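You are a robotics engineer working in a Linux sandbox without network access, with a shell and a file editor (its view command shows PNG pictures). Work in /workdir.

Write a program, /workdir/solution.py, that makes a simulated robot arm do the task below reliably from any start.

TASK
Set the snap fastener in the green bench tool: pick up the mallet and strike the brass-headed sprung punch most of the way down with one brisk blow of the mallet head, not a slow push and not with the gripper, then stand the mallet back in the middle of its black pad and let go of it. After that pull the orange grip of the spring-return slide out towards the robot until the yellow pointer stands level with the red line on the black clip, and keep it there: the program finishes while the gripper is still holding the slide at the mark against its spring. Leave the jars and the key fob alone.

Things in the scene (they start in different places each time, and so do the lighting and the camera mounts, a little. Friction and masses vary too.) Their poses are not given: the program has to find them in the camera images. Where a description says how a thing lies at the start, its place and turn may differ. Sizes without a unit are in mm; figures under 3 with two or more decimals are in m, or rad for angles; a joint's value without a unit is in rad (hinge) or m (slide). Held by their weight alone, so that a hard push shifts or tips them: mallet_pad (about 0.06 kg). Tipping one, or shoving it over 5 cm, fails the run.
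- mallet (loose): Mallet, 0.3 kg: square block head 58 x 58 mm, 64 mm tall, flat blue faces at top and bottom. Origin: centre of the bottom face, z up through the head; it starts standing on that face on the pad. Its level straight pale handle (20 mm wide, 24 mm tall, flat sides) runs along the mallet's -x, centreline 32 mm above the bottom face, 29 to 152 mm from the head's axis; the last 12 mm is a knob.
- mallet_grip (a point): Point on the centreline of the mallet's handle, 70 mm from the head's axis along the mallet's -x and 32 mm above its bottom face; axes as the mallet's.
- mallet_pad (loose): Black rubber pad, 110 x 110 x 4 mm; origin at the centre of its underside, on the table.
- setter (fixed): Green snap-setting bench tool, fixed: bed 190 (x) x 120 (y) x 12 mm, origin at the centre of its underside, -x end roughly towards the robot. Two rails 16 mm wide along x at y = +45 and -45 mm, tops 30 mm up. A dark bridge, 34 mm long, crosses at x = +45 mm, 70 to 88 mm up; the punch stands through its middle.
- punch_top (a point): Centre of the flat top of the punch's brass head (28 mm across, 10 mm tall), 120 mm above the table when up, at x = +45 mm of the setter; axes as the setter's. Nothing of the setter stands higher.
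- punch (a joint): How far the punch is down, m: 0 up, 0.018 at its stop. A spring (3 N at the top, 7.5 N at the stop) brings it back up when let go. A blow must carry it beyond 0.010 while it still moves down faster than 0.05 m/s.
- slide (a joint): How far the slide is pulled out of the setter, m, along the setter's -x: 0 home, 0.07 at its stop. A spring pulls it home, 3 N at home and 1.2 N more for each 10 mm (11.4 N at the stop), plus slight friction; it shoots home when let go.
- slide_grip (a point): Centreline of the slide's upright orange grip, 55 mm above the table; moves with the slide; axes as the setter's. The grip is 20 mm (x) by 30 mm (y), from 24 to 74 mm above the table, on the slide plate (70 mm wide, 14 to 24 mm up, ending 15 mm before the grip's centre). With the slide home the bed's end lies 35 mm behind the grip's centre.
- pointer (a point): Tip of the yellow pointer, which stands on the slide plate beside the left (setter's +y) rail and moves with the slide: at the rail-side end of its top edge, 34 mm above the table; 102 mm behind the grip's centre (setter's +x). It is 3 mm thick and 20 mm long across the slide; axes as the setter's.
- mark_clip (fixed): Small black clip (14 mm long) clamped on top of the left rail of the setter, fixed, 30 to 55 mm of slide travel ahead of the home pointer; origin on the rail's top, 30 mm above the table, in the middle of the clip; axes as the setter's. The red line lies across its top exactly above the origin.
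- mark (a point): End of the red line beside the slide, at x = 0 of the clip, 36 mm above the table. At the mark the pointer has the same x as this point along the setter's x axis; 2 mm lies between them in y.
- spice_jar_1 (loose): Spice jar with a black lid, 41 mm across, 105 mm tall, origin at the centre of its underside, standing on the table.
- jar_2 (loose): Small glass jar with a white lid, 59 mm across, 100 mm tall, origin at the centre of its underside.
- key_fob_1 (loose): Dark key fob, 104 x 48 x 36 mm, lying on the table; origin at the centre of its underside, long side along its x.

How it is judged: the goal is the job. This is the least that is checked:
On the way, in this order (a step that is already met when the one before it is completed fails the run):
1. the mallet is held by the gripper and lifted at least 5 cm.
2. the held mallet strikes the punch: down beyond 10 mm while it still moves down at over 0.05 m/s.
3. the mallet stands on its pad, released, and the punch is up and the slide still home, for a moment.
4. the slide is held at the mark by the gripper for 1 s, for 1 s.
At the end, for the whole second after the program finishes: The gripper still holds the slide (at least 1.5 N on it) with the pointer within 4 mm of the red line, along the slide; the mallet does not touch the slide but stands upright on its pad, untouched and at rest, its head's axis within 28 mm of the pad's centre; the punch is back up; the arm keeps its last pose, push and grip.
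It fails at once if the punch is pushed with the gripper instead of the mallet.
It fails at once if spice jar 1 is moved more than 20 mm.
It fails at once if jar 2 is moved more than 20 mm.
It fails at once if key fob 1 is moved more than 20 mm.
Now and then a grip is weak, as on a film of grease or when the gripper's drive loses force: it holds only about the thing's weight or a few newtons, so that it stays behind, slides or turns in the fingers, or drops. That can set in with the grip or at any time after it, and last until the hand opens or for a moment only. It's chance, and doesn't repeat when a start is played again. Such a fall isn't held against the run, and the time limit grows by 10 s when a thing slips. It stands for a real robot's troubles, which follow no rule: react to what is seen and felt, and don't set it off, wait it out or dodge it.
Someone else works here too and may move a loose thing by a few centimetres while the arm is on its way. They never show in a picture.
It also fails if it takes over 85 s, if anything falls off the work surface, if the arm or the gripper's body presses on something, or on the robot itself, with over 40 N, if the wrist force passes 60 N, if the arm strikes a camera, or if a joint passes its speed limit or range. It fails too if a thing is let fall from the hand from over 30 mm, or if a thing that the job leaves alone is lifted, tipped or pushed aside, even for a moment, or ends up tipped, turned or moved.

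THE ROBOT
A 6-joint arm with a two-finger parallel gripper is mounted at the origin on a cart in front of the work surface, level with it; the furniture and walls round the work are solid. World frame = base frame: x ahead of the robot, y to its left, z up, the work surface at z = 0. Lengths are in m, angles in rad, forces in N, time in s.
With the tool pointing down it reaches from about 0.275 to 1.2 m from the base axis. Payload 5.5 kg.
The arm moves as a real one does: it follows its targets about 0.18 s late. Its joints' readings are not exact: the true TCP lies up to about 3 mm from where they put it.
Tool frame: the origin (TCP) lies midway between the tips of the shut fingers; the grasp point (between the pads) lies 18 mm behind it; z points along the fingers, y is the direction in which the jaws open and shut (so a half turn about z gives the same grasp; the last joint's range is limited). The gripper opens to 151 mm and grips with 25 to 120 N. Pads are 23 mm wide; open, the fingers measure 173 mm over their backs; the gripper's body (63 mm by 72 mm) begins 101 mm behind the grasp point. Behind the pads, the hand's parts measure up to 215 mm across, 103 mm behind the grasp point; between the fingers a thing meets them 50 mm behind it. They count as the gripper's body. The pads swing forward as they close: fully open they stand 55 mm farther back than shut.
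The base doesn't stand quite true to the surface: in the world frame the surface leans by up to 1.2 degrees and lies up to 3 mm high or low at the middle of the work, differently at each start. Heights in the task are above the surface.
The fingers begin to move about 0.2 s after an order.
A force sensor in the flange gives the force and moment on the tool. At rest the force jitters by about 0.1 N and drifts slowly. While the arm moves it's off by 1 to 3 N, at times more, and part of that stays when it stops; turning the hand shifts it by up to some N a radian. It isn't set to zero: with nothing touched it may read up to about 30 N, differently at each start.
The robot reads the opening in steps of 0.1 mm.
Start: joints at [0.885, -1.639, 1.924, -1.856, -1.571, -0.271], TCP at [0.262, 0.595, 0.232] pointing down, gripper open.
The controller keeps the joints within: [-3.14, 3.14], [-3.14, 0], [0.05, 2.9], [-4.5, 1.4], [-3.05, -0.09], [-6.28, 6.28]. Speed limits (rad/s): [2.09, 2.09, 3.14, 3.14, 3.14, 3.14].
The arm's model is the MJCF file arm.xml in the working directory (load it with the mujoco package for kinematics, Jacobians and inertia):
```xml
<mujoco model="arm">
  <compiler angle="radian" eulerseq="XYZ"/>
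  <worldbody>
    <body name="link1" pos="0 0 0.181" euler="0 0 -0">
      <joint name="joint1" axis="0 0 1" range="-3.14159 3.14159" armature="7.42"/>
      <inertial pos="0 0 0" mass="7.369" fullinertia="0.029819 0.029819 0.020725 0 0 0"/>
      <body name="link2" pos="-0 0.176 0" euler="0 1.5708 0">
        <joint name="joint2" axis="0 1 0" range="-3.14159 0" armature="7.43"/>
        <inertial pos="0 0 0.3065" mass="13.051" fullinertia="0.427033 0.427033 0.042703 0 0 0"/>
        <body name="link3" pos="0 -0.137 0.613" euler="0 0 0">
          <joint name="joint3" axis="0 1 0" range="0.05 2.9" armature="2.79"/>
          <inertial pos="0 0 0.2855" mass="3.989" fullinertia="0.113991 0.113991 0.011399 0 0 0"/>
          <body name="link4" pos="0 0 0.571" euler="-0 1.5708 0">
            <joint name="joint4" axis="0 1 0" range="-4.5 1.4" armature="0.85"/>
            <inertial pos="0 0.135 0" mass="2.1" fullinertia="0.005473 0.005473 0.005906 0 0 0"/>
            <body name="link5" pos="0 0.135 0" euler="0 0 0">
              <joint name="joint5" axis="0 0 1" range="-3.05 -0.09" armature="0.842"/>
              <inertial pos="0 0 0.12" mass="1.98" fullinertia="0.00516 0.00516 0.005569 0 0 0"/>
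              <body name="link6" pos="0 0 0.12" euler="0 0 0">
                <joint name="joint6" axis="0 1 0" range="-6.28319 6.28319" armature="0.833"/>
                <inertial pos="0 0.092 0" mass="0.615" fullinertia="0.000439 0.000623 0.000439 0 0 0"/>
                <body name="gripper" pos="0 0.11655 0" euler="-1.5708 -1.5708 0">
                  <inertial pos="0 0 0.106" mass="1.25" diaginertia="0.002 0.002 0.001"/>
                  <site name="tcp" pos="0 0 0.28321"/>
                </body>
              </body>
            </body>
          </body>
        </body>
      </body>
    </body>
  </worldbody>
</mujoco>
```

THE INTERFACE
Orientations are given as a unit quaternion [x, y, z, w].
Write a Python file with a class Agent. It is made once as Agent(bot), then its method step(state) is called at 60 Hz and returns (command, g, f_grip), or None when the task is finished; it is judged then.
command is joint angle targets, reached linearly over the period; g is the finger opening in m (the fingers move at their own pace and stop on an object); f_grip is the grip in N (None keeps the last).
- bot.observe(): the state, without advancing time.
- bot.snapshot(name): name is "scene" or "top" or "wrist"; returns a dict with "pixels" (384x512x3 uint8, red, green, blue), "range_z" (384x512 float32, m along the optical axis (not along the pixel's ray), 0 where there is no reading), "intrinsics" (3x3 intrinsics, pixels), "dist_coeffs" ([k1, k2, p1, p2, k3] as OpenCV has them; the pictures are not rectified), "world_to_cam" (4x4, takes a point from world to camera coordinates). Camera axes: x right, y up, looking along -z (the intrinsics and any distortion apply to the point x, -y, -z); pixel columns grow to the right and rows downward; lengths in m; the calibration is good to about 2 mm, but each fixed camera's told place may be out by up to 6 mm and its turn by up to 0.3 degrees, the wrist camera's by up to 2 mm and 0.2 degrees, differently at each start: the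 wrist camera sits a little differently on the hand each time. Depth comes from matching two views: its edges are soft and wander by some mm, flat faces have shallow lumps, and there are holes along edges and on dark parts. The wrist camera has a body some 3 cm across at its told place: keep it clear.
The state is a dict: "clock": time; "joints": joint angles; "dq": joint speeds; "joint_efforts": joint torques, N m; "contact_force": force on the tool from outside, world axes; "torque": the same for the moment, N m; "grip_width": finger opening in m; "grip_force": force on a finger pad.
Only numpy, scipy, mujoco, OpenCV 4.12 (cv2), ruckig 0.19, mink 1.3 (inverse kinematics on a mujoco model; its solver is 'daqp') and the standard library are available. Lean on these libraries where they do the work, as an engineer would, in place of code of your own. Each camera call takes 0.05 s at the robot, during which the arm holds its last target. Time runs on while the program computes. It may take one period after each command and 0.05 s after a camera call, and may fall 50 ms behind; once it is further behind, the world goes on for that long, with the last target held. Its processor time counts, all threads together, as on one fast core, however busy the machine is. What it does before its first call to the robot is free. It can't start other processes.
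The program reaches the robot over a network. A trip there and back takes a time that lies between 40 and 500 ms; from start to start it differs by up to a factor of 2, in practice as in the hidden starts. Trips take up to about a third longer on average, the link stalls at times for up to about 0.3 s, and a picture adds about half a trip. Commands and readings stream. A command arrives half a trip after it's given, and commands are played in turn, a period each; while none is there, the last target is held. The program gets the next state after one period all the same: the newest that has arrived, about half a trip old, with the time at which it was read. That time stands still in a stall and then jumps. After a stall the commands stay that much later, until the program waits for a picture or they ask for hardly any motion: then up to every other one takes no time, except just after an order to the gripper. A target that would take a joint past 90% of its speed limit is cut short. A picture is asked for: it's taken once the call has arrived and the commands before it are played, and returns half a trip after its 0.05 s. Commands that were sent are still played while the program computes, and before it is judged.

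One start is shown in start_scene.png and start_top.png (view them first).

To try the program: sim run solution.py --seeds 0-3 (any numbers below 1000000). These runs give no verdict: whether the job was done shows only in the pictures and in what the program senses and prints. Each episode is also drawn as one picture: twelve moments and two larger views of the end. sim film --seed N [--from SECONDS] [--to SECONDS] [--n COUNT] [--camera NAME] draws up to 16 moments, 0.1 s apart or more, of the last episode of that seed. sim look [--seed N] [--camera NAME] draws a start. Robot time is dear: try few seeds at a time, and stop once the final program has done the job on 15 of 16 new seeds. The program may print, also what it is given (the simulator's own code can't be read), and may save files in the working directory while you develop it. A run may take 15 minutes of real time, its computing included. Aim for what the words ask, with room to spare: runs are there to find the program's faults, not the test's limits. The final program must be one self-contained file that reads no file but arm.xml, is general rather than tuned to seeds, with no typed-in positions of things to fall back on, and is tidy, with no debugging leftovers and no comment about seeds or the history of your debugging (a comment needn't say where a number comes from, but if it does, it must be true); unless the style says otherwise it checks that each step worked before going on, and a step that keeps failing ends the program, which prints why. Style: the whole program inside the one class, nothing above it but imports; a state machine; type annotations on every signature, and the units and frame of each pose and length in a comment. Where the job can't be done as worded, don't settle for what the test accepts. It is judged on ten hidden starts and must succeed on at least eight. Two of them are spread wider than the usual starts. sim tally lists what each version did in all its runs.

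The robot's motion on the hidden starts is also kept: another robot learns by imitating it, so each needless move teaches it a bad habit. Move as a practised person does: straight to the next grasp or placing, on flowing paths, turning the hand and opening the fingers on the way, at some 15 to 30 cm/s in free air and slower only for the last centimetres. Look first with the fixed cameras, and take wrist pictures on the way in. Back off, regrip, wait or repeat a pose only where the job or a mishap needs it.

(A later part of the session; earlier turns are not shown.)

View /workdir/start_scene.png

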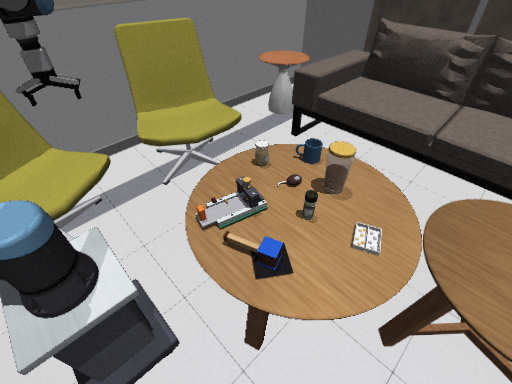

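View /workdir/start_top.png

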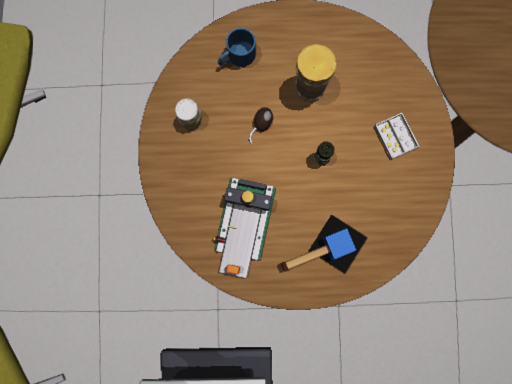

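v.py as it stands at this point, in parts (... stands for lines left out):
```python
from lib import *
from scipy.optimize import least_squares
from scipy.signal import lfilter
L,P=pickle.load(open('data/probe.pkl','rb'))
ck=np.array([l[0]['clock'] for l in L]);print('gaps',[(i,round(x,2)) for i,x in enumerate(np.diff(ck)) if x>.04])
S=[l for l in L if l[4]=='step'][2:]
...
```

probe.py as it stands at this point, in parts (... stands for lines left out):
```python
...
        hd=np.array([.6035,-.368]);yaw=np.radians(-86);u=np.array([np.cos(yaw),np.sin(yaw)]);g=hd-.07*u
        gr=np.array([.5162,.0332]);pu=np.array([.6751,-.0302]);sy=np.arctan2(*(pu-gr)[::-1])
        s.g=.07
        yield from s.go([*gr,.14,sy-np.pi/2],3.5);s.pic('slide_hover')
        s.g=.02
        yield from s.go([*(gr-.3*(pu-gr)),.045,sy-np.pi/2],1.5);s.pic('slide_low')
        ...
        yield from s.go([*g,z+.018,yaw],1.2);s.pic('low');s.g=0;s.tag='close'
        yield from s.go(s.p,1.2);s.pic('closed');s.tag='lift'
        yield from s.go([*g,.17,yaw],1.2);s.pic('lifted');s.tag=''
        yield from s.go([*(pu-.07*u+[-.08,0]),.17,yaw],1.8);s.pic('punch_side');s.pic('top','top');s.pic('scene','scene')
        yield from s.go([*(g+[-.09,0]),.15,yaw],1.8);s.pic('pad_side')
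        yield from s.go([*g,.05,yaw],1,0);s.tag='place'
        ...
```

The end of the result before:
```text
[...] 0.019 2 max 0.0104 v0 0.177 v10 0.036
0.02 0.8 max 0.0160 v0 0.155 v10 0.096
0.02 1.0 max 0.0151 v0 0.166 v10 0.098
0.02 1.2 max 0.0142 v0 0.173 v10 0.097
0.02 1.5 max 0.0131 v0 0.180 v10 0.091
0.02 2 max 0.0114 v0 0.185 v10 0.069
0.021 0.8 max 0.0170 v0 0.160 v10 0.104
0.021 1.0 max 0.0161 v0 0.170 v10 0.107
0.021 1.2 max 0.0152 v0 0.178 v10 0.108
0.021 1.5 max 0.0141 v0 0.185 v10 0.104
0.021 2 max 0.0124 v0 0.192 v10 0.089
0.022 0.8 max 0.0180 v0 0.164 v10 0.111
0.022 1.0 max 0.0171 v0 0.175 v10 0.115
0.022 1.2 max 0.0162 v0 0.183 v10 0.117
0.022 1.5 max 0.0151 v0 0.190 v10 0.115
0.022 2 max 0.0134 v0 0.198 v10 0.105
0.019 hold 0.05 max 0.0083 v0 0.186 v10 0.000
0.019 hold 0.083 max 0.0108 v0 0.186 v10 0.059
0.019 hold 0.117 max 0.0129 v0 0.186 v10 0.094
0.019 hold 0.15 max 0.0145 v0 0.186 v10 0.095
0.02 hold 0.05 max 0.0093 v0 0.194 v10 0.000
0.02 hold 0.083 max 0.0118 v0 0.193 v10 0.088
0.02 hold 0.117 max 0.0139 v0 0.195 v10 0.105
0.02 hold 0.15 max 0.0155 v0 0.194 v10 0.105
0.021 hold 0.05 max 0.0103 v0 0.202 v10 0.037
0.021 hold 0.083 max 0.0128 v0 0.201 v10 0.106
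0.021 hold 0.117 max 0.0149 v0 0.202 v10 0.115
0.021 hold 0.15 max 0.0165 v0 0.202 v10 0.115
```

```bash
cd /workdir; cat > solution.py <<'E'
from collections import Counter, deque
from collections.abc import Callable, Generator, Sequence
from itertools import product
from types import SimpleNamespace
from typing import Any

import cv2
import mink
import mujoco
import numpy as np
import ruckig
from scipy.optimize import least_squares
from scipy.spatial.transform import Rotation


class Agent:
    """Strikes the punch with the mallet, stands the mallet back and holds the slide at the mark.

    A state machine: each state is a generator that yields once per control period and returns
    the name of the next state.

    Units are m, rad, s and N. A pose is a 4x4 matrix. Unless noted, poses and points are in the
    surface frame. The frames:
      surface  the world frame, tilted and raised so that the work surface is z = 0
      tool     origin at the TCP, z along the fingers, y along the jaws, x to the wrist camera
      mallet   origin at the centre of the head, z through the blue faces, handle along -x
      setter   origin on the surface under the slide's grip at home, x towards the punch
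    """

    PERIOD = 1 / 60  # s
    MAX_VISITS = 5  # entries into one state before the program gives up

    # Boxes as (centre, half size), m, mallet frame.
    HEAD = np.array([[0.0, 0.0, 0.0], [0.029, 0.029, 0.032]])
    HANDLE = np.array([[-0.0845, 0.0, 0.0], [0.0555, 0.010, 0.012]])
    KNOB = np.array([[-0.146, 0.0, 0.0], [0.006, 0.014, 0.016]])
    # Room taken by the part-open fingers, the linkage and the camera; m, tool frame.
    HAND = np.array([[[0.0, 0.0, -0.025], [0.015, 0.046, 0.027]],
                     [[0.0, 0.0, -0.140], [0.035, 0.075, 0.090]],
                     [[0.093, 0.014, -0.224], [0.025, 0.025, 0.025]]])
    GRIP_REACH = 0.070  # m from the head's axis to the usual grip on the handle
    PAD_SETBACK = 0.018  # m from the TCP back to the grasp point
    PAD_SIDE = 0.110  # m, the mallet's pad
    PUNCH_X = 0.175  # m, setter frame
    POINTER_X = 0.102  # m, setter frame, slide at home

    # Heights above the surface, m.
    PAD_TOP = 0.004
    PUNCH_TOP = 0.120
    GRIP_TOP = 0.074
    POINTER_TOP = 0.034
    MARK_TOP = 0.036
    CRUISE = 0.180  # TCP, travelling empty
    CARRY = 0.217  # centre of the mallet's head, carried and wound up
    MALLET_LOOK = 0.085  # TCP, over the mallet's centre line rather than over the surface
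    SLIDE_LOOK = 0.150  # TCP
    SLIDE_HOLD = 0.038  # TCP

    # The arm lags, so the blow's target briefly runs beyond the depth that the head reaches.
    BLOW_TARGET = 0.0205  # m below the punch's top
    BLOW_DWELL = 7  # periods
    BLOW_SPEED = 0.35  # m/s
    BLOW_ACCEL = 5.0  # m/s^2

    SPEED = 0.28  # m/s in free air
    TURN_RADIUS = 0.2  # m of path that one rad of turning counts for
    MAX_TILT = 0.9  # rad of the tool from pointing down
    OPENING = 0.064  # m between the fingers on the way to a grasp
    MALLET_FORCE = 90.0  # N
    SLIDE_FORCE = 45.0  # N
    BUMP = 20.0  # N of unexpected force that stops a move

    # Colour ranges (low, high) in OpenCV's HSV.
    BLUE = ((104, 120, 35), (122, 255, 255))
    WOOD = ((7, 25, 70), (34, 165, 255))
    ORANGE = ((3, 140, 90), (21, 255, 255))
    BRASS = ((13, 80, 90), (36, 255, 255))
    YELLOW = ((20, 90, 80), (38, 255, 255))

    def __init__(self, bot: Any) -> None:
        cv2.setNumThreads(1)
        self.bot = bot
        model = mujoco.MjModel.from_xml_path("arm.xml")
        self.commanded = mink.Configuration(model)
        self.measured = mink.Configuration(model)
        self.ik_task = mink.FrameTask("tcp", "site", position_cost=1.0, orientation_cost=1.0)
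        self.opening = self.OPENING  # m
        self.grip_force = self.MALLET_FORCE  # N
        self.sensed: dict[str, Any] = {}
        self.history: deque[dict[str, Any]] = deque(maxlen=600)
        self.pixel_rays: dict[str, np.ndarray] = {}  # camera frame, per m of depth

        self.surface = np.eye(4)  # pose of the surface frame in the world
        self.camera_mount = np.eye(4)  # pose of the wrist camera in the tool frame
        self.start = np.eye(4)  # pose of the tool where it hides nothing from the fixed cameras
        self.mallet = np.eye(4)  # pose, as last seen
        self.in_hand = np.eye(4)  # pose of the held mallet in the tool frame
        self.setter = np.eye(4)  # pose
        self.pad = np.zeros(2)  # centre (x, y), m
        self.travel = 0.0  # m that the slide has to be pulled out
        self.empty_moment = 0.0  # N m about tool y, with nothing held
        self.blow_time: float | None = None  # s, start of a blow that is yet to be assessed
        self.struck = False

        self.states: dict[str, Callable[[], Generator[None, None, str]]] = {
            "survey": self._survey,
            "approach_mallet": self._approach_mallet,
            "grasp_mallet": self._grasp_mallet,
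            "wind_up": self._wind_up,
            "strike": self._strike,
            "carry_back": self._carry_back,
            "set_down": self._set_down,
            "release_mallet": self._release_mallet,
            "search_mallet": self._search_mallet,
            "approach_slide": self._approach_slide,
            "grasp_slide": self._grasp_slide,
            "pull_slide": self._pull_slide,
            "hold_slide": self._hold_slide,
            "return_slide": self._return_slide,
        }
        self.visits: Counter[str] = Counter()
        self.trouble = ""
        self.running = self._survey()

    def step(self, state: dict[str, Any]) -> tuple[np.ndarray, float, float] | None:
        self.sensed = state
        if not self.history or state["clock"] > self.history[-1]["clock"]:
            self.history.append(state)
        while True:
            try:
                next(self.running)
                return self.commanded.q, self.opening, self.grip_force
            except StopIteration as transition:
                name = transition.value
            if name == "done":
                return None
            self.visits[name] += 1
            if self.visits[name] > self.MAX_VISITS:
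                print(f"Giving up at {name}: {self.trouble}.")
                return None
            self.running = self.states[name]()

    def _retry(self, name: str, trouble: str) -> str:
        """Reports what went wrong and passes on the state that deals with it."""
        self.trouble = trouble
        print(f"{self.sensed['clock']:.1f} s: {trouble}; next: {name}")
        return name

    # ---------------------------------------------------------------- states: the mallet

    def _survey(self) -> Generator[None, None, str]:
        """Finds the surface, the setter, the mallet and its pad with a fixed camera."""
        self.commanded.update(self.sensed["joints"])
        self.surface = np.eye(4)
        self.camera_mount = np.linalg.inv(self.bot.snapshot("wrist")["world_to_cam"] @ self._tool())
        for camera in ("top", "scene"):
            view = self._look(camera)
            mallet, setter = self._find_mallet(view), self._find_setter(view)
            if mallet is not None and setter is not None:
                self.surface, self.mallet, self.setter = view.surface, mallet, setter
                self.pad = self._find_pad(view, mallet[:2, 3])
                self.start = self._tool()
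                return "approach_mallet"
        yield
        return self._retry("survey", "the fixed cameras do not show both mallet and setter")

    def _approach_mallet(self) -> Generator[None, None, str]:
        """Goes to just above the handle and measures the mallet with the wrist camera."""
        grasp = self.mallet @ self._choose_grasp(None)  # tool pose
        over = self._apply(self.mallet, [-0.055, 0.0, 0.0])  # m; has head and handle in view
        over[2] = max(over[2], self._mallet_corners(self.mallet)[:, 2].max() - 0.032)
        over[2] += self.MALLET_LOOK
        self.opening = self.OPENING
        yield from self._travel(self._pointing_down(over, self._yaw(grasp)))
        view = self._look("wrist")
        if not self._see_mallet(view):
            return self._retry("search_mallet", "the mallet is not under the hand")
        if np.linalg.norm(self.mallet[:2, 3] - self.pad) < self.PAD_SIDE:
            self.pad = self._find_pad(view, self.pad)
        self.in_hand = np.linalg.inv(self._choose_grasp(view))
        return "grasp_mallet"

    def _grasp_mallet(self) -> Generator[None, None, str]:
        """Goes down to the mallet, makes sure that it is still there, and grips it."""
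        grasp = self.mallet @ np.linalg.inv(self.in_hand)  # tool pose
        if not (yield from self._descend(grasp, 0.05)):
            return self._retry("approach_mallet", "the hand met something above the mallet")
        if not self._see_mallet(self._look("wrist")):
            return self._retry("approach_mallet", "the mallet is not between the fingers")
        grasp = self.mallet @ np.linalg.inv(self.in_hand)
        if not self._close_to(self._tool(), grasp, 0.025, 0.3):
            return self._retry("approach_mallet", "the mallet has moved")
        if not self._close_to(self._tool(), grasp, 0.005, 0.08):
            yield from self._move([grasp])
        self.empty_moment = self._moment(self.bot.observe())
        if not (yield from self._grip(self.MALLET_FORCE)):
            return self._retry("release_mallet", "the grip on the mallet is not firm")
        return "wind_up" if self._fit_to_strike() and not self.struck else "carry_back"

    def _wind_up(self) -> Generator[None, None, str]:
        """Lifts the mallet over the punch and measures how it lies in the hand."""
        grasp = self._tool()
        goal = self._over_punch(self.CARRY - self.HEAD[1, 2])  # tool pose
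        lifted = self._at_height(grasp, max(goal[2, 3], grasp[2, 3] + 0.06))
        if not (yield from self._move(
                [lifted, goal], stop=lambda: self._grip_lost() or self._head_stays(grasp))):
            if self._tool(self.sensed)[2, 3] < grasp[2, 3] + 0.05 and not self._hand_empty():
                yield from self._move([grasp])
                yield from self._settle()
                return self._retry("release_mallet", "the mallet slipped as it was lifted")
            return self._retry("carry_back", "the grip gave way on the way to the punch")
        view = self._look("wrist")
        self._refine_setter(view)
        if not self._see_held_mallet(view):
            return self._retry("carry_back", "the mallet is not seen in the hand")
        if not self._fit_to_strike() or self._grip_lost():
            return self._retry("carry_back", "the mallet has slipped in the fingers")
        return "strike"

    def _strike(self) -> Generator[None, None, str]:
        """One blow straight down, whose rebound runs on into the way back."""
        self.blow_time = self.bot.observe()["clock"]
        bottom = self._over_punch(self.PUNCH_TOP - self.BLOW_TARGET)  # tool pose
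        clear = self._over_punch(self.PUNCH_TOP + 0.015)  # tool pose
        yield from self._move([clear, bottom], self.BLOW_SPEED, self.BLOW_ACCEL)
        for _ in range(self.BLOW_DWELL):
            yield
        yield from self._move([clear], self.BLOW_SPEED, self.BLOW_ACCEL, ends=(0.0, self.SPEED))
        return "carry_back"

    def _carry_back(self) -> Generator[None, None, str]:
        """Carries the mallet to a little above its pad."""
        rebounding = self.blow_time is not None
        if rebounding or not self._hand_empty():
            here = self._tool()
            goal = self._over_pad(self._levelling_rotation(), 0.05)  # tool pose
            path = [goal]
            if np.linalg.norm((here @ self.in_hand)[:2, 3] - self.pad) > 0.05:
                height = max(self.CARRY - self.PAD_SETBACK, goal[2, 3] + 0.09, here[2, 3])  # m
                path = [self._at_height(here, height), self._at_height(goal, height), goal]
            elif here[2, 3] < goal[2, 3] + 0.1:
                path = [self._at_height(here, here[2, 3] + 0.05), goal]
            yield from self._move(path, ends=(self.SPEED * rebounding, 0.0), stop=self._hand_empty)
        if rebounding:
            if self._hand_empty():
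                yield from self._settle()
            self._assess_blow()
        if self._hand_empty():
            self.mallet = self._tool() @ self.in_hand
            return self._retry("search_mallet", "the mallet has dropped")
        return "set_down"

    def _set_down(self) -> Generator[None, None, str]:
        """Measures the pad and the held mallet, and stands the one in the middle of the other."""
        view = self._look("wrist")
        self._see_held_mallet(view)
        self.pad = self._find_pad(view, self.pad)
        rotation = self._levelling_rotation()
        levelled = self._over_pad(rotation, 0.03)  # tool pose
        if not self._close_to(self._tool(), levelled, np.inf, 0.1):
            # A mallet that has turned in the fingers may turn further while it is levelled.
            yield from self._move([levelled])
            self._see_held_mallet(self._look("wrist"))
        if self._hand_empty():
            return self._retry("search_mallet", "the mallet has dropped")
        yield from self._move([self._over_pad(rotation, 0.015), self._over_pad(rotation, 0.0002)],
                              0.12, 0.35, stop=self._bump_guard())
        yield from self._settle(0.004)
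        return "release_mallet"

    def _release_mallet(self) -> Generator[None, None, str]:
        """Lets go and checks how the mallet stands."""
        if not (yield from self._open(self.sensed["grip_width"] + 0.035)):
            return self._retry("release_mallet", "the fingers do not open")
        view = self._look("wrist")
        if not self._see_mallet(view):
            return self._retry("search_mallet", "the mallet is not seen after letting go")
        if self.struck and self._mallet_on_pad():
            return "approach_slide"
        if self.struck:
            self.trouble = "the mallet does not stand in the middle of its pad"
        grasp = self._choose_grasp(view)  # tool pose, mallet frame
        self.in_hand = np.linalg.inv(grasp)
        within_reach = self._close_to(self._tool(), self.mallet @ grasp, 0.025, 0.3)
        return "grasp_mallet" if within_reach else "approach_mallet"

    def _search_mallet(self) -> Generator[None, None, str]:
        """Looks for a lost mallet with every camera, moving the arm aside if none shows it."""
        self.opening = self.OPENING
        here = self._tool()
        yield from self._move([self._at_height(here, max(here[2, 3], self.CRUISE))])
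        yield from self._open(self.OPENING)
        for camera in ("wrist", "top", "scene"):
            if self._see_mallet(self._look(camera)):
                placed = camera == "wrist" and self.struck and self._mallet_on_pad()
                return "approach_slide" if placed else "approach_mallet"
        aside = (self._tool()[:3, 3] + self.start[:3, 3]) / 2  # m
        yield from self._move([self._pointing_down(aside, self._yaw(here))])
        return self._retry("search_mallet", "no camera shows the mallet")

    # ---------------------------------------------------------------- states: the slide

    def _approach_slide(self) -> Generator[None, None, str]:
        """Measures the grip and the mark from above, and lowers the fingers round the grip."""
        # A little to the left of the grip, the fingers do not hide the clip.
        over = self._apply(self.setter, [0.0, 0.025, self.SLIDE_LOOK])  # m
        yield from self._travel(self._pointing_down(over, self._yaw(self._on_slide(0.0))))
        self.opening = self.OPENING
        view = self._look("wrist")
        if not self._refine_setter(view):
            return self._retry("approach_slide", "the slide's grip is not seen")
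        # If the clip is hidden, the least possible travel brings it into view.
        self.travel = self._gap_to_mark(view, 0.0) or 0.03
        # Erring towards the robot draws the slide out rather than pressing it on its stop.
        if not (yield from self._descend(self._on_slide(0.002), 0.06)):
            return self._retry("approach_slide", "the hand met something above the slide")
        return "grasp_slide"

    def _grasp_slide(self) -> Generator[None, None, str]:
        """Grips with one finger behind the slide's grip and one in front of it."""
        if not (yield from self._grip(self.SLIDE_FORCE)):
            return self._retry("return_slide", "the grip on the slide is not firm")
        return "pull_slide"

    def _pull_slide(self) -> Generator[None, None, str]:
        """Pulls the slide out by the measured travel."""
        if (yield from self._move([self._on_slide(self.travel)], 0.12, 0.4, stop=self._grip_lost)):
            yield from self._settle()
        if self._grip_lost():
            return self._retry("return_slide", "the grip gave way during the pull")
        return "hold_slide"

    def _hold_slide(self) -> Generator[None, None, str]:
        """Holds still, checking the pointer against the red line before and after."""
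        for tolerance, duration in ((0.002, 2.0), (0.0025, 0.1)):  # m, s
            gap = self._gap_to_mark(self._look("wrist"), self.travel)  # m
            if gap is None:
                return self._retry("return_slide", "the pointer is not seen near the red line")
            if abs(gap) > tolerance:
                self.travel = float(np.clip(self.travel + gap, 0.02, 0.064))
                return self._retry("pull_slide", f"the pointer is {gap * 1e3:.1f} mm off the mark")
            if (yield from self._wait(self._grip_lost, duration)):
                return self._retry("return_slide", "the grip gave way at the mark")
        print(f"Holding the slide {abs(gap) * 1e3:.1f} mm from the mark.")
        return "done"

    def _return_slide(self) -> Generator[None, None, str]:
        """Takes the slide home and opens the hand, ready to grip afresh."""
        if self._hand_empty():
            return "approach_slide"
        yield from self._move([self._on_slide(0.002)], 0.12, 0.4, stop=self._bump_guard())
        yield from self._open(0.04)
        return "grasp_slide"

    # ---------------------------------------------------------------- where the tool has to go

    def _choose_grasp(self, view: SimpleNamespace | None) -> np.ndarray:
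        """Tool pose in the mallet frame: the usual grip, or one that can right a fallen mallet."""
        options = []  # (penalty, tool pose)
        back = self._pose(np.eye(3), [0.0, 0.0, self.PAD_SETBACK])
        for reach, pitch in ((self.GRIP_REACH, 0.0), (0.095, 0.0), (0.12, 0.0),
                             (0.095, 0.4), (0.115, -0.4), (0.118, 0.8)):  # m, rad
            lean = self._pose(Rotation.from_euler("y", pitch).as_matrix(), np.zeros(3))
            grasp = self._pointing_down([-reach, 0.0, 0.0], 0.0) @ lean @ back
            options.append((8 * (reach - self.GRIP_REACH) + 0.2 * abs(pitch), grasp))
        # A mallet on its side is taken by an upper edge of its head, the jaws along the handle.
        for roll, yaw in product((-np.pi / 4, np.pi / 4), (-np.pi / 2, np.pi / 2)):
            lean = self._pose(Rotation.from_euler("x", roll).as_matrix(), np.zeros(3))
            options.append((0.6, lean @ self._pointing_down([0.0, 0.0, 0.016], yaw)))

        others = np.zeros((0, 3))  # what else is seen nearby, m, mallet frame
        if view is not None:
            others = self._apply(np.linalg.inv(self.mallet), view.points[view.valid][::23])
            boxes = (self.HEAD, self.HANDLE, self.KNOB)
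            others = others[np.min([self._box_distance(others, b) for b in boxes], axis=0) > 0.012]
        heading = self._tool()[:3, 0]
        costs = []
        for penalty, grasp in options:
            tool = self.mallet @ grasp
            local = self._apply(np.linalg.inv(grasp), others)  # m, tool frame
            hits = sum(np.all(abs(local - centre) < half, axis=1).sum() for centre, half in self.HAND)
            tilt = np.arccos(np.clip(-tool[2, 2], -1.0, 1.0))  # rad
            costs.append(penalty + tilt ** 2 + min(max(hits - 5, 0) / 20, 2.0)
                         - 0.05 * tool[:3, 0] @ heading)
        return options[int(np.argmin(costs))][1]

    def _over_punch(self, height: float) -> np.ndarray:
        """Tool pose that has the mallet's bottom face level over the punch at `height` (m)."""
        centre = self._apply(self.setter, [self.PUNCH_X, 0.0, height + self.HEAD[1, 2]])  # m
        rotation = self._levelling_rotation()
        return self._pose(rotation, centre - rotation @ self.in_hand[:3, 3])

    def _over_pad(self, rotation: np.ndarray, gap: float) -> np.ndarray:
        """Tool pose that has the head over the pad's centre and the mallet `gap` (m) above it."""
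        mallet = self._pose(rotation, np.zeros(3)) @ self.in_hand  # relative to the TCP
        lowest = min(self._mallet_corners(mallet)[:, 2].min(), -0.006)  # m
        return self._pose(rotation, [*(self.pad - mallet[:2, 3]), self.PAD_TOP + gap - lowest])

    def _levelling_rotation(self) -> np.ndarray:
        """Tool rotation that has the held mallet as nearly upright as the tilt limit allows."""
        down = self._pointing_down(np.zeros(3), self._yaw(self._tool()))[:3, :3]
        turn = self._turn_between(down @ self.in_hand[:3, 2], [0.0, 0.0, 1.0])
        return (turn ** min(1.0, self.MAX_TILT / (turn.magnitude() + 1e-9))).as_matrix() @ down

    def _on_slide(self, travel: float) -> np.ndarray:
        """Tool pose on the slide's grip, pulled out by `travel` (m), jaws along the slide."""
        side = np.copysign(np.pi / 2, self._tool()[:3, 0] @ self.setter[:3, 1])  # rad
        point = self._apply(self.setter, [-travel, 0.0, self.SLIDE_HOLD])  # m
        return self._pointing_down(point, self._yaw(self.setter) + side)

    # ---------------------------------------------------------------- checks

    def _hand_empty(self) -> bool:
        return self.sensed["grip_width"] < 0.008

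    def _grip_lost(self) -> bool:
        force = max(self.history[-i]["grip_force"] for i in (1, 2, 3))  # N
        return self._hand_empty() or force < 0.4 * self.grip_force

    def _moment(self, state: dict[str, Any]) -> float:
        """Moment about tool y, N m; positive when the mallet's head is pushed up."""
        return float(state["torque"] @ self._tool(state)[:3, 1])

    def _head_stays(self, grasp: np.ndarray) -> bool:
        """Whether the head's weight is missing just after lifting from the tool pose `grasp`."""
        if not 0.006 < self._tool(self.sensed)[2, 3] - grasp[2, 3] < 0.035:
            return False
        moment = np.mean([self._moment(self.history[-i]) for i in (1, 2, 3)])
        return bool(self.empty_moment - moment < 0.07)

    def _bump_guard(self) -> Callable[[], bool]:
        """A test for a large change of the wrist force from now on."""
        before = self.bot.observe()["contact_force"]  # N, world axes
        return lambda: bool(np.linalg.norm(self.sensed["contact_force"] - before) > self.BUMP)

    def _fit_to_strike(self) -> bool:
        """Whether the mallet is held level by its handle, its face well below the fingertips."""
        x, _, z = self.in_hand[:3, 3]  # m, tool frame
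        return bool(self.in_hand[2, 2] < -np.cos(0.15) and 0.05 < x < 0.105 and z > -0.026)

    def _mallet_on_pad(self) -> bool:
        return bool(self.mallet[2, 2] > np.cos(0.06)
                    and abs(self.mallet[2, 3] - self.HEAD[1, 2] - self.PAD_TOP) < 0.003
                    and np.linalg.norm(self.mallet[:2, 3] - self.pad) < 0.015)

    def _assess_blow(self) -> None:
        """Judges the blow by the face's measured path and by the spring's push on the head."""
        states = [s for s in self.history if 0.0 <= s["clock"] - self.blow_time < 1.6]
        self.blow_time = None
        poses = np.array([self._tool(s) @ self.in_hand for s in states])  # of the mallet
        punch = self._apply(self.setter, [self.PUNCH_X, 0.0, self.PUNCH_TOP])  # m
        depth = punch[2] + self.HEAD[1, 2] - poses[:, 2, 3]  # m
        speed = np.gradient(depth, [s["clock"] for s in states])  # m/s
        over = np.linalg.norm(poses[:, :2, 3] - punch[:2], axis=1) < 0.02
        deep = over & (depth > 0.011)
        push = np.array([self._moment(s) for s in states]) - self._moment(states[0])  # N m
        fastest = speed[deep].max(initial=0.0)  # m/s
        force = push[deep].max(initial=0.0) / self.in_hand[0, 3]  # N
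        self.struck = bool(fastest > 0.055 and force > 4.0)
        print(f"Blow: {depth[over].max() * 1e3:.1f} mm deep, {fastest:.2f} m/s past 11 mm, "
              f"{force:.1f} N: {'good' if self.struck else 'too weak'}.")
        if not self.struck:
            self.trouble = "the blow was too weak"

    # ---------------------------------------------------------------- motion

    def _tool(self, state: dict[str, Any] | None = None) -> np.ndarray:
        """Pose of the tool as commanded, or as read in `state`."""
        arm = self.commanded
        if state is not None:
            arm = self.measured
            arm.update(state["joints"])
        in_world = arm.get_transform_frame_to_world("tcp", "site").as_matrix()
        return np.linalg.inv(self.surface) @ in_world

    def _command(self, tool: np.ndarray) -> None:
        """Sets the joint targets for a tool pose close to the last one."""
        self.ik_task.set_target(mink.SE3.from_matrix(self.surface @ tool))
        for _ in range(2):
            change = mink.solve_ik(self.commanded, [self.ik_task], 1.0, "daqp", damping=1e-5)
            self.commanded.integrate_inplace(change, 1.0)

    def _move(self, path: Sequence[np.ndarray], speed: float = SPEED, accel: float = 0.7,
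              ends: tuple[float, float] = (0.0, 0.0),
              stop: Callable[[], bool] | None = None) -> Generator[None, None, bool]:
        """Moves along the tool poses of `path`, rounding its corners.

        `speed` (m/s) and `accel` (m/s^2) are limits and `ends` are the first and last speed.
        Brakes and returns False as soon as `stop` holds.
        """
        here = self._tool()
        turned = Rotation.from_matrix([p[:3, :3] @ here[:3, :3].T for p in (here, *path)])
        curve = self._round_corners(np.hstack([[p[:3, 3] for p in (here, *path)],
                                               turned.as_rotvec() * self.TURN_RADIUS]))  # m
        along = np.r_[0.0, np.cumsum(np.linalg.norm(np.diff(curve, axis=0), axis=1))]  # m

        timing = ruckig.Ruckig(1, self.PERIOD)
        order, now = ruckig.InputParameter(1), ruckig.OutputParameter(1)
        order.current_position, order.target_position = [0.0], [along[-1]]
        order.current_velocity, order.target_velocity = [ends[0]], [ends[1]]
        order.max_velocity, order.max_acceleration = [speed], [accel]
        order.max_jerk = [12 * accel * max(accel, 1.0)]
        stopped, result = False, ruckig.Result.Working
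        while result == ruckig.Result.Working:
            result = timing.update(order, now)
            now.pass_to_input(order)
            point = np.array([np.interp(now.new_position[0], along, axis) for axis in curve.T])
            turn = Rotation.from_rotvec(point[3:] / self.TURN_RADIUS).as_matrix()
            self._command(self._pose(turn @ here[:3, :3], point[:3]))
            yield
            if stop is not None and not stopped and stop():
                stopped = True
                order.control_interface = ruckig.ControlInterface.Velocity
                order.target_velocity, order.max_acceleration, order.max_jerk = [0.0], [3.0], [90.0]
        return not stopped

    @staticmethod
    def _round_corners(corners: np.ndarray) -> np.ndarray:
        """Polyline (m) through the ends of `corners`, with parabolic arcs in place of the rest."""
        lengths = np.linalg.norm(np.diff(corners, axis=0), axis=1) + 1e-9
        room = np.r_[lengths[:1], lengths[1:-1] / 2, lengths[1:][-1:]]
        share = np.minimum(room, 0.14) / lengths
        t = np.linspace(0.0, 1.0, 40)[:, None]
        arcs = [corners[i] + (1 - t) ** 2 * share[i - 1] * (corners[i - 1] - corners[i])
                + t ** 2 * share[i] * (corners[i + 1] - corners[i])
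                for i in range(1, len(corners) - 1)]
        return np.vstack([corners[0], *arcs, corners[-1]])

    def _travel(self, goal: np.ndarray) -> Generator[None, None, None]:
        """Takes the empty hand to the tool pose `goal`, over whatever stands on the surface."""
        here = self._tool()
        far = np.linalg.norm(goal[:2, 3] - here[:2, 3]) > 0.12
        height = max(goal[2, 3], self.CRUISE * far)  # m
        path = [goal]
        if height > goal[2, 3] + 0.04:
            path.insert(0, self._at_height(goal, height))
        if height > here[2, 3] + 0.02:
            path.insert(0, self._backed_off(here, height - here[2, 3]))
        yield from self._move(path)

    def _descend(self, grasp: np.ndarray, lead_in: float) -> Generator[None, None, bool]:
        """Moves in to the tool pose `grasp`, lining up `lead_in` (m) before it; False on a bump."""
        path = [grasp]
        if not self._close_to(self._tool(), grasp, 0.03, np.inf):
            path = [self._backed_off(grasp, lead_in), self._backed_off(grasp, lead_in / 3), grasp]
        return (yield from self._move(path, 0.18, 0.5, stop=self._bump_guard()))

    def _wait(self, until: Callable[[], bool], timeout: float) -> Generator[None, None, bool]:
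        """Holds the targets until `until` holds (True) or `timeout` s have passed (False)."""
        yield
        deadline = self.sensed["clock"] + timeout
        while not until():
            if self.sensed["clock"] > deadline:
                return False
            yield
        return True

    def _settle(self, within: float = 0.002) -> Generator[None, None, None]:
        """Waits for the arm to come `within` (m) of its target."""
        goal = self._tool()
        yield from self._wait(lambda: self._close_to(self._tool(self.sensed), goal, within, 0.02), 0.8)

    def _grip(self, force: float) -> Generator[None, None, bool]:
        """Shuts the fingers with `force` (N); True once they press firmly on something."""
        self.opening, self.grip_force = 0.0, force
        return (yield from self._wait(
            lambda: min(self.history[-i]["grip_force"] for i in (1, 2, 3)) > 0.7 * force
            and not self._hand_empty(), 1.3))

    def _open(self, width: float) -> Generator[None, None, bool]:
        """Opens the fingers to `width` (m); True once they are well on their way."""
        self.opening = width
        halfway = min((self.sensed["grip_width"] + width) / 2, width - 0.002)  # m
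        return (yield from self._wait(lambda: self.sensed["grip_width"] > halfway, 1.5))

    # ---------------------------------------------------------------- vision

    def _look(self, camera: str) -> SimpleNamespace:
        """Takes a picture and expresses it in the surface frame that it shows.

        A wrist picture also updates the surface frame in which the arm moves.
        """
        shot = self.bot.snapshot(camera)
        depth = shot["range_z"]  # m along the optical axis
        if camera not in self.pixel_rays:
            pixels = np.indices(depth.shape, np.float32)[::-1].reshape(2, -1).T[:, None]
            x, y = cv2.undistortPoints(pixels.copy(), shot["intrinsics"],
                                       np.asarray(shot["dist_coeffs"]))[:, 0].T
            self.pixel_rays[camera] = np.c_[x, -y, -np.ones_like(x)].reshape(*depth.shape, 3)
        rays, valid = self.pixel_rays[camera], depth > 0
        in_world = np.linalg.inv(shot["world_to_cam"])  # camera pose
        sparse = (rays[::4, ::4] * depth[::4, ::4, None])[valid[::4, ::4]]  # m, camera frame
        surface = self._fit_surface(self._apply(in_world, sparse))
        if camera == "wrist":
            self.surface = surface
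        pose = np.linalg.inv(surface) @ in_world  # of the camera
        rays = cv2.transform(rays, pose[:3, :3])
        return SimpleNamespace(
            surface=surface, pose=pose, rays=rays, depth=depth, valid=valid,
            points=rays * depth[..., None] + pose[:3, 3].astype(np.float32),  # m
            focal=shot["intrinsics"][0, 0], hsv=cv2.cvtColor(shot["pixels"], cv2.COLOR_RGB2HSV))

    def _fit_surface(self, points: np.ndarray) -> np.ndarray:
        """Pose in the world of the plane that most of the low `points` (m, world) lie in."""
        heights = self._apply(np.linalg.inv(self.surface), points)[:, 2]  # m
        low = (abs(heights) < 0.025) & (points[:, 0] > 0.25)
        points, heights = points[low], heights[low]
        inliers = abs(heights) < 0.012
        terms = np.c_[points[:, :2], np.ones(len(points))]
        for band in (0.008, 0.005, 0.003, 0.002, 0.002, 0.002):  # m
            if inliers.sum() < 300:
                return self.surface
            plane = np.linalg.lstsq(terms[inliers], points[inliers, 2], rcond=None)[0]
            inliers = abs(terms @ plane - points[:, 2]) < band
        tilt = self._turn_between([0.0, 0.0, 1.0], [-plane[0], -plane[1], 1.0])
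        return self._pose(tilt.as_matrix(), [0.0, 0.0, plane[2]])

    @staticmethod
    def _blobs(mask: np.ndarray, least: int) -> list[np.ndarray]:
        """Masks of the largest connected regions that have at least `least` pixels."""
        _, labels, stats, _ = cv2.connectedComponentsWithStats(mask.astype(np.uint8))
        areas = stats[1:, cv2.CC_STAT_AREA]
        return [labels == i + 1 for i in np.argsort(-areas)[:6] if areas[i] >= least]

    @staticmethod
    def _coloured(view: SimpleNamespace, colour: tuple[tuple[int, ...], ...]) -> np.ndarray:
        return cv2.inRange(view.hsv, *colour) > 0

    @staticmethod
    def _on_level(view: SimpleNamespace, mask: np.ndarray, height: float) -> np.ndarray:
        """Points (m) where the rays of the masked pixels cross `height` (m)."""
        eye, rays = view.pose[:3, 3], view.rays[mask]
        return eye + rays * (height - eye[2]) / rays[:, 2:]

    def _tops(self, view: SimpleNamespace, colour: tuple[tuple[int, ...], ...],
              height: float) -> list[np.ndarray]:
        """Outlines (m) of the small things of a colour that reach `height` (m), at that height."""
        outlines = []
        mask = self._coloured(view, colour) & view.valid & (view.points[..., 2] > height - 0.04)
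        for blob in self._blobs(mask & (view.points[..., 2] < height + 0.015), 12):
            outline = self._on_level(view, blob, height)
            if (np.percentile(view.points[blob][:, 2], 90) > height - 0.014
                    and 0.014 < np.ptp(outline, axis=0).max() < 0.08):
                outlines.append(outline)
        return outlines

    def _top_centre(self, view: SimpleNamespace, outline: np.ndarray, frame: np.ndarray,
                    size: tuple[float, float]) -> np.ndarray:
        """Centre (m) of a top face of `size` (m along x and y of the pose `frame`).

        Where side faces show, only the edge away from the camera belongs to the top.
        """
        local = self._apply(np.linalg.inv(frame), outline)
        eye = self._apply(np.linalg.inv(frame), view.pose[:3, 3])
        low, high = np.percentile(local, [1, 99], axis=0)
        half = np.minimum(np.r_[size, 0.0], high - low) / 2
        centre = np.where(eye < low, high - half, np.where(eye > high, low + half, (low + high) / 2))
        return self._apply(frame, centre)

    def _find_setter(self, view: SimpleNamespace) -> np.ndarray | None:
        """Pose of the setter, from an orange grip and a brass head the right distance apart."""
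        best, least = None, 0.015  # m
        for grips, punches in product(self._tops(view, self.ORANGE, self.GRIP_TOP),
                                      self._tops(view, self.BRASS, self.PUNCH_TOP)):
            rough = self._facing(grips.mean(axis=0), punches.mean(axis=0))
            grip = self._top_centre(view, grips, rough, (0.020, 0.030))
            punch = self._top_centre(view, punches, rough, (0.028, 0.028))
            error = abs(np.linalg.norm((punch - grip)[:2]) - self.PUNCH_X)
            if error < least:
                best, least = self._facing(grip, punch), error
        return best

    def _refine_setter(self, view: SimpleNamespace) -> bool:
        """Corrects the setter's place if a wrist view shows the whole top of the slide's grip."""
        for outline in self._tops(view, self.ORANGE, self.GRIP_TOP):
            grip = self._top_centre(view, outline, self.setter, (0.020, 0.030))  # m
            top = self._coloured(view, self.ORANGE) & (abs(view.points[..., 2] - self.GRIP_TOP) < 0.012)
            area = np.sum((view.depth[top] / view.focal) ** 2)  # m^2
            if area > 0.0005 and np.linalg.norm(grip[:2] - self.setter[:2, 3]) < 0.025:
                self.setter[:2, 3] = grip[:2]
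                return True
        return False

    def _gap_to_mark(self, view: SimpleNamespace, travel: float) -> float | None:
        """How much further (m) the slide must come out, when it is out by roughly `travel` (m)."""
        hue, saturation, value = cv2.split(view.hsv)
        red = ((hue < 6) | (hue > 172)) & (saturation > 140) & (value > 60)
        places = []  # m along the setter's x
        for mask, height, centre, half in (  # search windows, m, setter frame
                (self._coloured(view, self.YELLOW), self.POINTER_TOP,
                 (self.POINTER_X - travel, 0.025), (0.02, 0.009)),
                (red, self.MARK_TOP, (self.POINTER_X - 0.0425, 0.045), (0.02, 0.009))):
            points = self._on_level(view, mask, height)
            local = self._apply(np.linalg.inv(self.setter), points)
            points = points[np.all(abs(local[:, :2] - centre) < half, axis=1)]
            if len(points) < 8:
                return None
            along = points @ self.setter[:3, 0]
            points = points[abs(along - np.median(along)) < 0.006]
            places.append(self._top_centre(view, points, self.setter, (0.003, 0.02)) @ self.setter[:3, 0])
        return float(places[0] - places[1])

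    def _find_pad(self, view: SimpleNamespace, guess: np.ndarray) -> np.ndarray:
        """Centre (x, y in m) of the square near `guess` that covers most black and least wood."""
        cell, cells = 0.002, 151  # m; width of the search grid
        level = (abs(view.points[..., 2] - 0.002) < 0.007) & view.valid
        black = level & (view.hsv[..., 1] < 70) & (view.hsv[..., 2] < 100)
        votes = np.zeros((cells, cells), np.float32)
        for mask, vote in ((level & ~black, -1.0), (black, 1.0)):
            index = (self._on_level(view, mask, self.PAD_TOP)[:, :2] - guess) / cell + cells // 2
            index = np.rint(index).astype(int)
            index = index[np.all((index >= 0) & (index < cells), axis=1)]
            votes[index[:, 0], index[:, 1]] = vote
        if np.sum(votes > 0) < 60:
            return guess
        middle, side = (cells // 2, cells // 2), round(self.PAD_SIDE / cell)
        score = np.full_like(votes, -np.inf)
        for degrees in range(0, 90, 3):
            turn = cv2.getRotationMatrix2D(middle, degrees, 1.0)
            sums = cv2.boxFilter(cv2.warpAffine(votes, turn, votes.shape), -1, (side, side),
                                 normalize=False)
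            score = np.maximum(score, cv2.warpAffine(
                sums, turn, votes.shape, flags=cv2.WARP_INVERSE_MAP | cv2.INTER_LINEAR))
        shifts = (np.indices(votes.shape).reshape(2, -1).T - middle) * cell  # m
        # Where hidden edges leave the place open, the least shift from the guess wins.
        return guess + shifts[np.argmax(score.ravel() - 500 * np.linalg.norm(shifts, axis=1))]

    def _see_mallet(self, view: SimpleNamespace) -> bool:
        """Updates the pose of the mallet, which lies free; False if the view does not show it."""
        mallet = self._find_mallet(view)
        if mallet is None:
            return False
        if mallet[2, 2] > np.cos(0.04):
            mallet[:3, :3] = Rotation.from_euler("z", self._yaw(mallet)).as_matrix()
        self.mallet = mallet
        return True

    def _see_held_mallet(self, view: SimpleNamespace) -> bool:
        """Updates the mallet's pose in the hand; False if the wrist view does not show it there."""
        mallet = None if self._hand_empty() else self._find_mallet(view)
        if mallet is None:
            return False
        self.mallet = mallet
        self.in_hand = self.camera_mount @ np.linalg.inv(view.pose) @ mallet
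        return True

    def _find_mallet(self, view: SimpleNamespace) -> np.ndarray | None:
        """Pose of the mallet, lying in any way: a blue patch with a wooden bar next to it."""
        raised = view.valid & (view.points[..., 2] > 0.008) & (view.points[..., 2] < 0.35)
        blue = self._coloured(view, self.BLUE) & raised
        wood = self._coloured(view, self.WOOD) & raised & (view.points[..., 2] > 0.02)
        best, best_score = None, 0.5
        for patch in self._blobs(blue, 15)[:3]:
            centre = view.points[patch].mean(axis=0)  # m
            head, near = blue.copy(), wood.copy()
            head[blue] = np.linalg.norm(view.points[blue] - centre, axis=1) < 0.08
            near[wood] = np.linalg.norm(view.points[wood] - centre, axis=1) < 0.16
            near = cv2.morphologyEx(near.astype(np.uint8), cv2.MORPH_OPEN, np.ones((3, 3)))
            for handle, roll in product(self._blobs(near, 30)[:2], np.radians([0, 90, 45, 135])):
                pose, score = self._fit_mallet(view, head, handle, roll)
                if score > best_score:
                    best, best_score = pose, score
                if best_score > 0.8:
                    return self._right_way_up(best)
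        return None if best is None else self._right_way_up(best)

    def _fit_mallet(self, view: SimpleNamespace, head: np.ndarray, handle: np.ndarray,
                    roll: float) -> tuple[np.ndarray, float]:
        """Fits the mallet's pose to two masks, starting `roll` (rad) about the handle from upright.

        Also returns a score: 1 if the pose explains all that is seen.
        """
        clouds = [view.points[mask] for mask in (head, handle)]  # m
        clouds = [c[np.random.default_rng(0).integers(len(c), size=300)].astype(float) for c in clouds]
        boxes = (self.HEAD, self.HANDLE)
        sight = clouds[0].mean(axis=0) - view.pose[:3, 3]
        sight /= np.linalg.norm(sight)
        centre = clouds[0].mean(axis=0) + 0.028 * sight  # m
        x, y, z = centre - clouds[1].mean(axis=0) - 0.01 * sight
        first = Rotation.from_euler("ZYX", [np.arctan2(y, x), -np.arctan2(z, np.hypot(x, y)), roll])

        def posed(change: np.ndarray) -> np.ndarray:
            turn = Rotation.from_rotvec(change[3:] / 0.05)
            return self._pose((turn * first).as_matrix(), centre + change[:3])

        def misfit(change: np.ndarray) -> np.ndarray:
            inverse = np.linalg.inv(posed(change))
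            return np.concatenate([self._box_distance(self._apply(inverse, cloud), box)
                                   for cloud, box in zip(clouds, boxes)])

        noise = 0.0008 + 0.0015 * np.median(view.depth[head])  # m
        fit = least_squares(misfit, np.zeros(6), loss="soft_l1", f_scale=noise / 2,
                            x_scale=0.01, ftol=1e-3, gtol=None, max_nfev=30)
        pose = posed(fit.x)
        # Each pixel of a part must lie on a face that looks at the camera...
        eye = self._apply(np.linalg.inv(pose), view.pose[:3, 3])  # m, mallet frame
        explained = []
        for cloud, box in zip(clouds, boxes):
            local = self._apply(np.linalg.inv(pose), cloud)
            on_box = abs(self._box_distance(local, box)) < 2 * noise
            hidden = self._box_distance(local - 0.01 * sight @ pose[:3, :3], box) < -2 * noise
            explained.append(np.mean(on_box & ~hidden))
        # ...and the camera must not see through either part.
        rays, depth = view.rays[::3, ::3] @ pose[:3, :3], view.depth[::3, ::3]
        through = []
        for middle, half in boxes:
            reach = (half - 2 * noise) * np.sign(rays)
            enter = ((middle - reach - eye) / rays).max(axis=-1)
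            hit = enter < ((middle + reach - eye) / rays).min(axis=-1)
            through.append(np.sum(hit & (depth > enter + 0.012)) / max(hit.sum(), 1))
        return pose, float(min(explained) - max(through))

    def _right_way_up(self, mallet: np.ndarray) -> np.ndarray:
        """Of the two poses that look alike, the one with z up, or else the one nearer the last."""
        flipped = mallet @ np.diag([1.0, -1.0, -1.0, 1.0])
        return max(mallet, flipped,
                   key=lambda pose: 3 * pose[2, 2] + np.sum(pose[:3, :3] * self.mallet[:3, :3]))

    # ---------------------------------------------------------------- geometry

    @staticmethod
    def _pose(rotation: np.ndarray, point: Sequence[float]) -> np.ndarray:
        pose = np.eye(4)
        pose[:3, :3], pose[:3, 3] = rotation, point
        return pose

    @staticmethod
    def _apply(pose: np.ndarray, points: Sequence[float] | np.ndarray) -> np.ndarray:
        """Takes points (m) from the frame that `pose` describes to the frame it is given in."""
        return np.asarray(points) @ pose[:3, :3].T + pose[:3, 3]

    @staticmethod
    def _yaw(pose: np.ndarray) -> float:
        return float(np.arctan2(pose[1, 0], pose[0, 0]))

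    @staticmethod
    def _turn_between(source: Sequence[float], target: Sequence[float]) -> Rotation:
        return Rotation.align_vectors([target], [source])[0]

    @staticmethod
    def _close_to(a: np.ndarray, b: np.ndarray, distance: float, angle: float) -> bool:
        """Whether two poses differ by less than `distance` (m) and `angle` (rad)."""
        return bool(np.linalg.norm(a[:3, 3] - b[:3, 3]) < distance
                    and Rotation.from_matrix(a[:3, :3].T @ b[:3, :3]).magnitude() < angle)

    @staticmethod
    def _box_distance(points: np.ndarray, box: np.ndarray) -> np.ndarray:
        """Signed distance (m) of points from a box given in the same frame."""
        beyond = abs(points - box[0]) - box[1]
        return np.linalg.norm(np.maximum(beyond, 0.0), axis=1) + np.minimum(beyond.max(axis=1), 0.0)

    def _pointing_down(self, point: Sequence[float], yaw: float) -> np.ndarray:
        """Tool pose at `point` (m) with z straight down and x at `yaw` (rad)."""
        return self._pose(Rotation.from_euler("ZX", [yaw, np.pi]).as_matrix(), point)

    def _facing(self, origin: np.ndarray, ahead: np.ndarray) -> np.ndarray:
        """Upright pose on the surface under `origin` (m) whose x points towards `ahead` (m)."""
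        x, y, _ = ahead - origin
        return self._pose(Rotation.from_euler("z", np.arctan2(y, x)).as_matrix(), [*origin[:2], 0.0])

    def _at_height(self, pose: np.ndarray, height: float) -> np.ndarray:
        """`pose` moved straight up or down to `height` (m)."""
        return self._pose(pose[:3, :3], [*pose[:2, 3], height])

    def _backed_off(self, tool: np.ndarray, distance: float) -> np.ndarray:
        """The pose `tool` drawn back along its fingers by `distance` (m)."""
        return self._pose(tool[:3, :3], tool[:3, 3] - distance * tool[:3, 2])

    def _mallet_corners(self, mallet: np.ndarray) -> np.ndarray:
        """Corners (m) of the head and the knob of a mallet at the pose `mallet`."""
        signs = np.array(list(product((-1.0, 1.0), repeat=3)))
        return self._apply(mallet, np.vstack([c + signs * h for c, h in (self.HEAD, self.KNOB)]))
E
python - <<'E'
import re
s=open('/workdir/solution.py').read()
s=s.replace('''        sparse = (rays[::4, ::4] * depth[::4, ::4, None])[valid[::4, ::4]]  # m, camera frame
''','''        hsv = cv2.cvtColor(shot["pixels"], cv2.COLOR_RGB2HSV)
        bare = (valid & (cv2.inRange(hsv, *self.BLACK) == 0))[::4, ::4]  # leaves out the pad
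        sparse = (rays[::4, ::4] * depth[::4, ::4, None])[bare]  # m, camera frame
''').replace('hsv=cv2.cvtColor(shot["pixels"], cv2.COLOR_RGB2HSV))','hsv=hsv)')
s=s.replace('level & (view.hsv[..., 1] < 70) & (view.hsv[..., 2] < 100)','level & self._coloured(view, self.BLACK)')
s=s.replace('''    WOOD =''','''    BLACK = ((0, 0, 0), (180, 75, 100))
    WOOD =''')
s=s.replace('''        if not (yield from self._descend(grasp, 0.05)):''','''        by_head = abs(self.in_hand[1, 0]) > 0.5
        self.opening = self.OPENING + 0.025 * by_head
        if not (yield from self._descend(grasp, 0.05)):''')
open('/workdir/solution.py','w').write(s)
E
cat > off.py <<'E'
import os;os.environ['OPENBLAS_NUM_THREADS']='1'
from lib import *
import time
from solution import Agent,Rotation
class Bot:
    def snapshot(s,n):return s.s
b=Bot()
class A(Agent):
    def _fit_mallet(s,*a):
        r=super()._fit_mallet(*a);s.sc.append(round(r[1],2));return r
def ps(T): return None if T is None else f"{T[:3,3]} {Rotation.from_matrix(T[:3,:3]).as_euler('ZYX',degrees=True).round(1)}"
def tm(f,*a):
    t=time.time();r=f(*a);return r,round((time.time()-t)*1e3)
E
cat > v.py <<'E'
from off import *
for i in range(8):
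  d=pickle.load(open(f'data/s{i}.pkl','rb'))
  for n in('top','scene'):
    a=A(b);a.sc=[];b.s=d[n];v=a._look(n);m,t=tm(a._find_mallet,v)
    print(i,n,ps(m),a.sc,t,'pad',m is not None and tm(a._find_pad,v,m[:2,3]),'set',ps(a._find_setter(v)))
L,P=pickle.load(open('data/probe.pkl','rb'))
a=A(b);b.s=pickle.load(open('data/s0.pkl','rb'))['top'];v=a._look('top');a.surface=v.surface;a.setter=a._find_setter(v)
for k in ['hover0','hover1','hover2','low','closed','lifted','punch_side','pad_side','slide_hover','slide_low']:
    a.sc=[];b.s=P[k];v,t0=tm(a._look,'wrist');m,t=tm(a._find_mallet,v)
    print(k,t0,ps(m),a.sc,t,tm(a._find_pad,v,np.array([.61,-.36])),tm(a._refine_setter,v),ps(a.setter),a._gap_to_mark(v,0))
E
python v.py
```

```text
0 top [ 0.6045 -0.3682  0.0366] [-85.6  -2.3  -0.8] [0.93] 18 pad (array([ 0.6065, -0.3582]), 13) set [0.516  0.0344 0.    ] [-22.   0.   0.]
0 scene [ 0.597  -0.3671  0.0357] [-87.1  -0.3   3.2] [0.9] 19 pad (array([ 0.601 , -0.3591]), 12) set [0.4995 0.0193 0.    ] [-18.3   0.    0. ]
1 top [ 0.449  -0.3809  0.0344] [-44.   -0.    1.8] [0.92] 18 pad (array([ 0.451 , -0.3829]), 13) set [ 0.5201 -0.0698  0.    ] [9.4 0.  0. ]
1 scene [ 0.457  -0.3827  0.0353] [-44.    0.2  -0.9] [0.82] 18 pad (array([ 0.459 , -0.3907]), 12) set [ 0.5261 -0.0816  0.    ] [9.8 0.  0. ]
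2 top [ 0.6258 -0.3469  0.0363] [-66.   -2.1  -7.2] [0.9] 22 pad (array([ 0.6218, -0.3469]), 13) set [ 0.5069 -0.035   0.    ] [-19.4   0.    0. ]
2 scene [ 0.6172 -0.3391  0.035 ] [-65.7   0.2  -0.9] [0.88] 21 pad (array([ 0.6152, -0.3431]), 12) set [ 0.4938 -0.033   0.    ] [-18.5   0.    0. ]
3 top [ 0.5259 -0.365   0.0351] [-34.6   0.6  11.1] [0.88] 18 pad (array([ 0.5259, -0.365 ]), 13) set [ 0.5268 -0.035   0.    ] [-2.3  0.   0. ]
3 scene [ 0.5238 -0.3575  0.0347] [-37.    0.    1.4] [0.91] 17 pad (array([ 0.5238, -0.3595]), 11) set [ 0.5203 -0.038   0.    ] [-1.3  0.   0. ]
4 top [ 0.5746 -0.3446  0.0357] [-58.8  -1.2  12.5] [0.74, 0.68, 0.72, 0.68] 82 pad (array([ 0.5706, -0.3466]), 13) set [0.4546 0.0223 0.    ] [-20.1   0.    0. ]
4 scene [ 0.5747 -0.3425  0.0359] [-58.3  -1.   -2.1] [0.87] 23 pad (array([ 0.5747, -0.3465]), 12) set [0.4438 0.012  0.    ] [-20.5   0.    0. ]
5 top [ 0.5083 -0.3721  0.0355] [-75.5  -0.3  12. ] [0.9] 21 pad (array([ 0.5043, -0.3741]), 13) set [ 0.4518 -0.1063  0.    ] [-13.9   0.    0. ]
5 scene [ 0.5148 -0.3669  0.0358] [-75.2  -0.3  -0.1] [0.88] 19 pad (array([ 0.5088, -0.3729]), 12) set [ 0.4512 -0.1116  0.    ] [-12.5   0.    0. ]
6 top [ 0.5534 -0.3967  0.0358] [-16.9  -0.3   8.6] [0.66, 0.56, 0.68, 0.67] 76 pad (array([ 0.5594, -0.4007]), 13) set [ 0.3985 -0.1382  0.    ] [-9.8  0.   0. ]
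6 scene [ 0.5512 -0.3875  0.0359] [-18.8  -0.4  -2.3] [0.9] 19 pad (array([ 0.5632, -0.3955]), 12) set [ 0.3982 -0.137   0.    ] [-10.2   0.    0. ]
7 top [ 0.4447 -0.3174  0.0379] [-80.1  -3.9  -0.1] [0.94] 18 pad (array([ 0.4487, -0.3154]), 13) set [ 0.4967 -0.0368  0.    ] [-14.4   0.    0. ]
7 scene [ 0.4401 -0.3129  0.0346] [-79.5  -0.6  -0.5] [0.88] 18 pad (array([ 0.4421, -0.3169]), 12) set [ 0.4888 -0.0402  0.    ] [-15.5   0.    0. ]
hover0 26 [ 0.6015 -0.366   0.0362] [-86.   -0.2   0.2] [0.91] 17 (array([ 0.604, -0.36 ]), 25) (False, 1) [0.516  0.0344 0.    ] [-22.   0.   0.] None
hover1 6 [ 0.6018 -0.366   0.036 ] [-85.9   0.   -0.4] [0.93] 18 (array([ 0.604, -0.36 ]), 18) (False, 1) [0.516  0.0344 0.    ] [-22.   0.   0.] None
hover2 6 [ 0.6016 -0.3655  0.036 ] [-85.8  -0.1  -0.1] [0.91] 18 (array([ 0.604, -0.36 ]), 18) (False, 1) [0.516  0.0344 0.    ] [-22.   0.   0.] None
low 6 [ 0.6012 -0.3674  0.0362] [-86.6  -0.1  -0.1] [0.94] 20 (array([ 0.604, -0.36 ]), 20) (False, 1) [0.516  0.0344 0.    ] [-22.   0.   0.] None
closed 6 [ 0.6013 -0.3671  0.0363] [-86.3  -0.7  -0.3] [0.9] 20 (array([ 0.604, -0.36 ]), 19) (False, 1) [0.516  0.0344 0.    ] [-22.   0.   0.] None
lifted 6 [ 0.6016 -0.3661  0.1849] [-86.1   0.   -0.3] [0.93] 21 (array([ 0.604, -0.36 ]), 17) (False, 1) [0.516  0.0344 0.    ] [-22.   0.   0.] None
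punch_side 5 [ 0.5972 -0.0265  0.181 ] [-84.9   0.1  -0.7] [0.92] 21 (array([ 0.61, -0.36]), 4) (True, 3) [0.5144 0.0326 0.    ] [-22.   0.   0.] None
pad_side 5 [ 0.5117 -0.3661  0.1647] [-85.5   0.   -0.2] [0.93] 21 (array([ 0.602, -0.36 ]), 15) (False, 1) [0.5144 0.0326 0.    ] [-22.   0.   0.] None
slide_hover 5 None [] 1 (array([ 0.61, -0.36]), 4) (False, 3) [0.5144 0.0326 0.    ] [-22.   0.   0.] None
slide_low 5 None [] 1 (array([ 0.61, -0.36]), 4) (False, 3) [0.5144 0.0326 0.    ] [-22.   0.   0.] 0.033378399868313036
```

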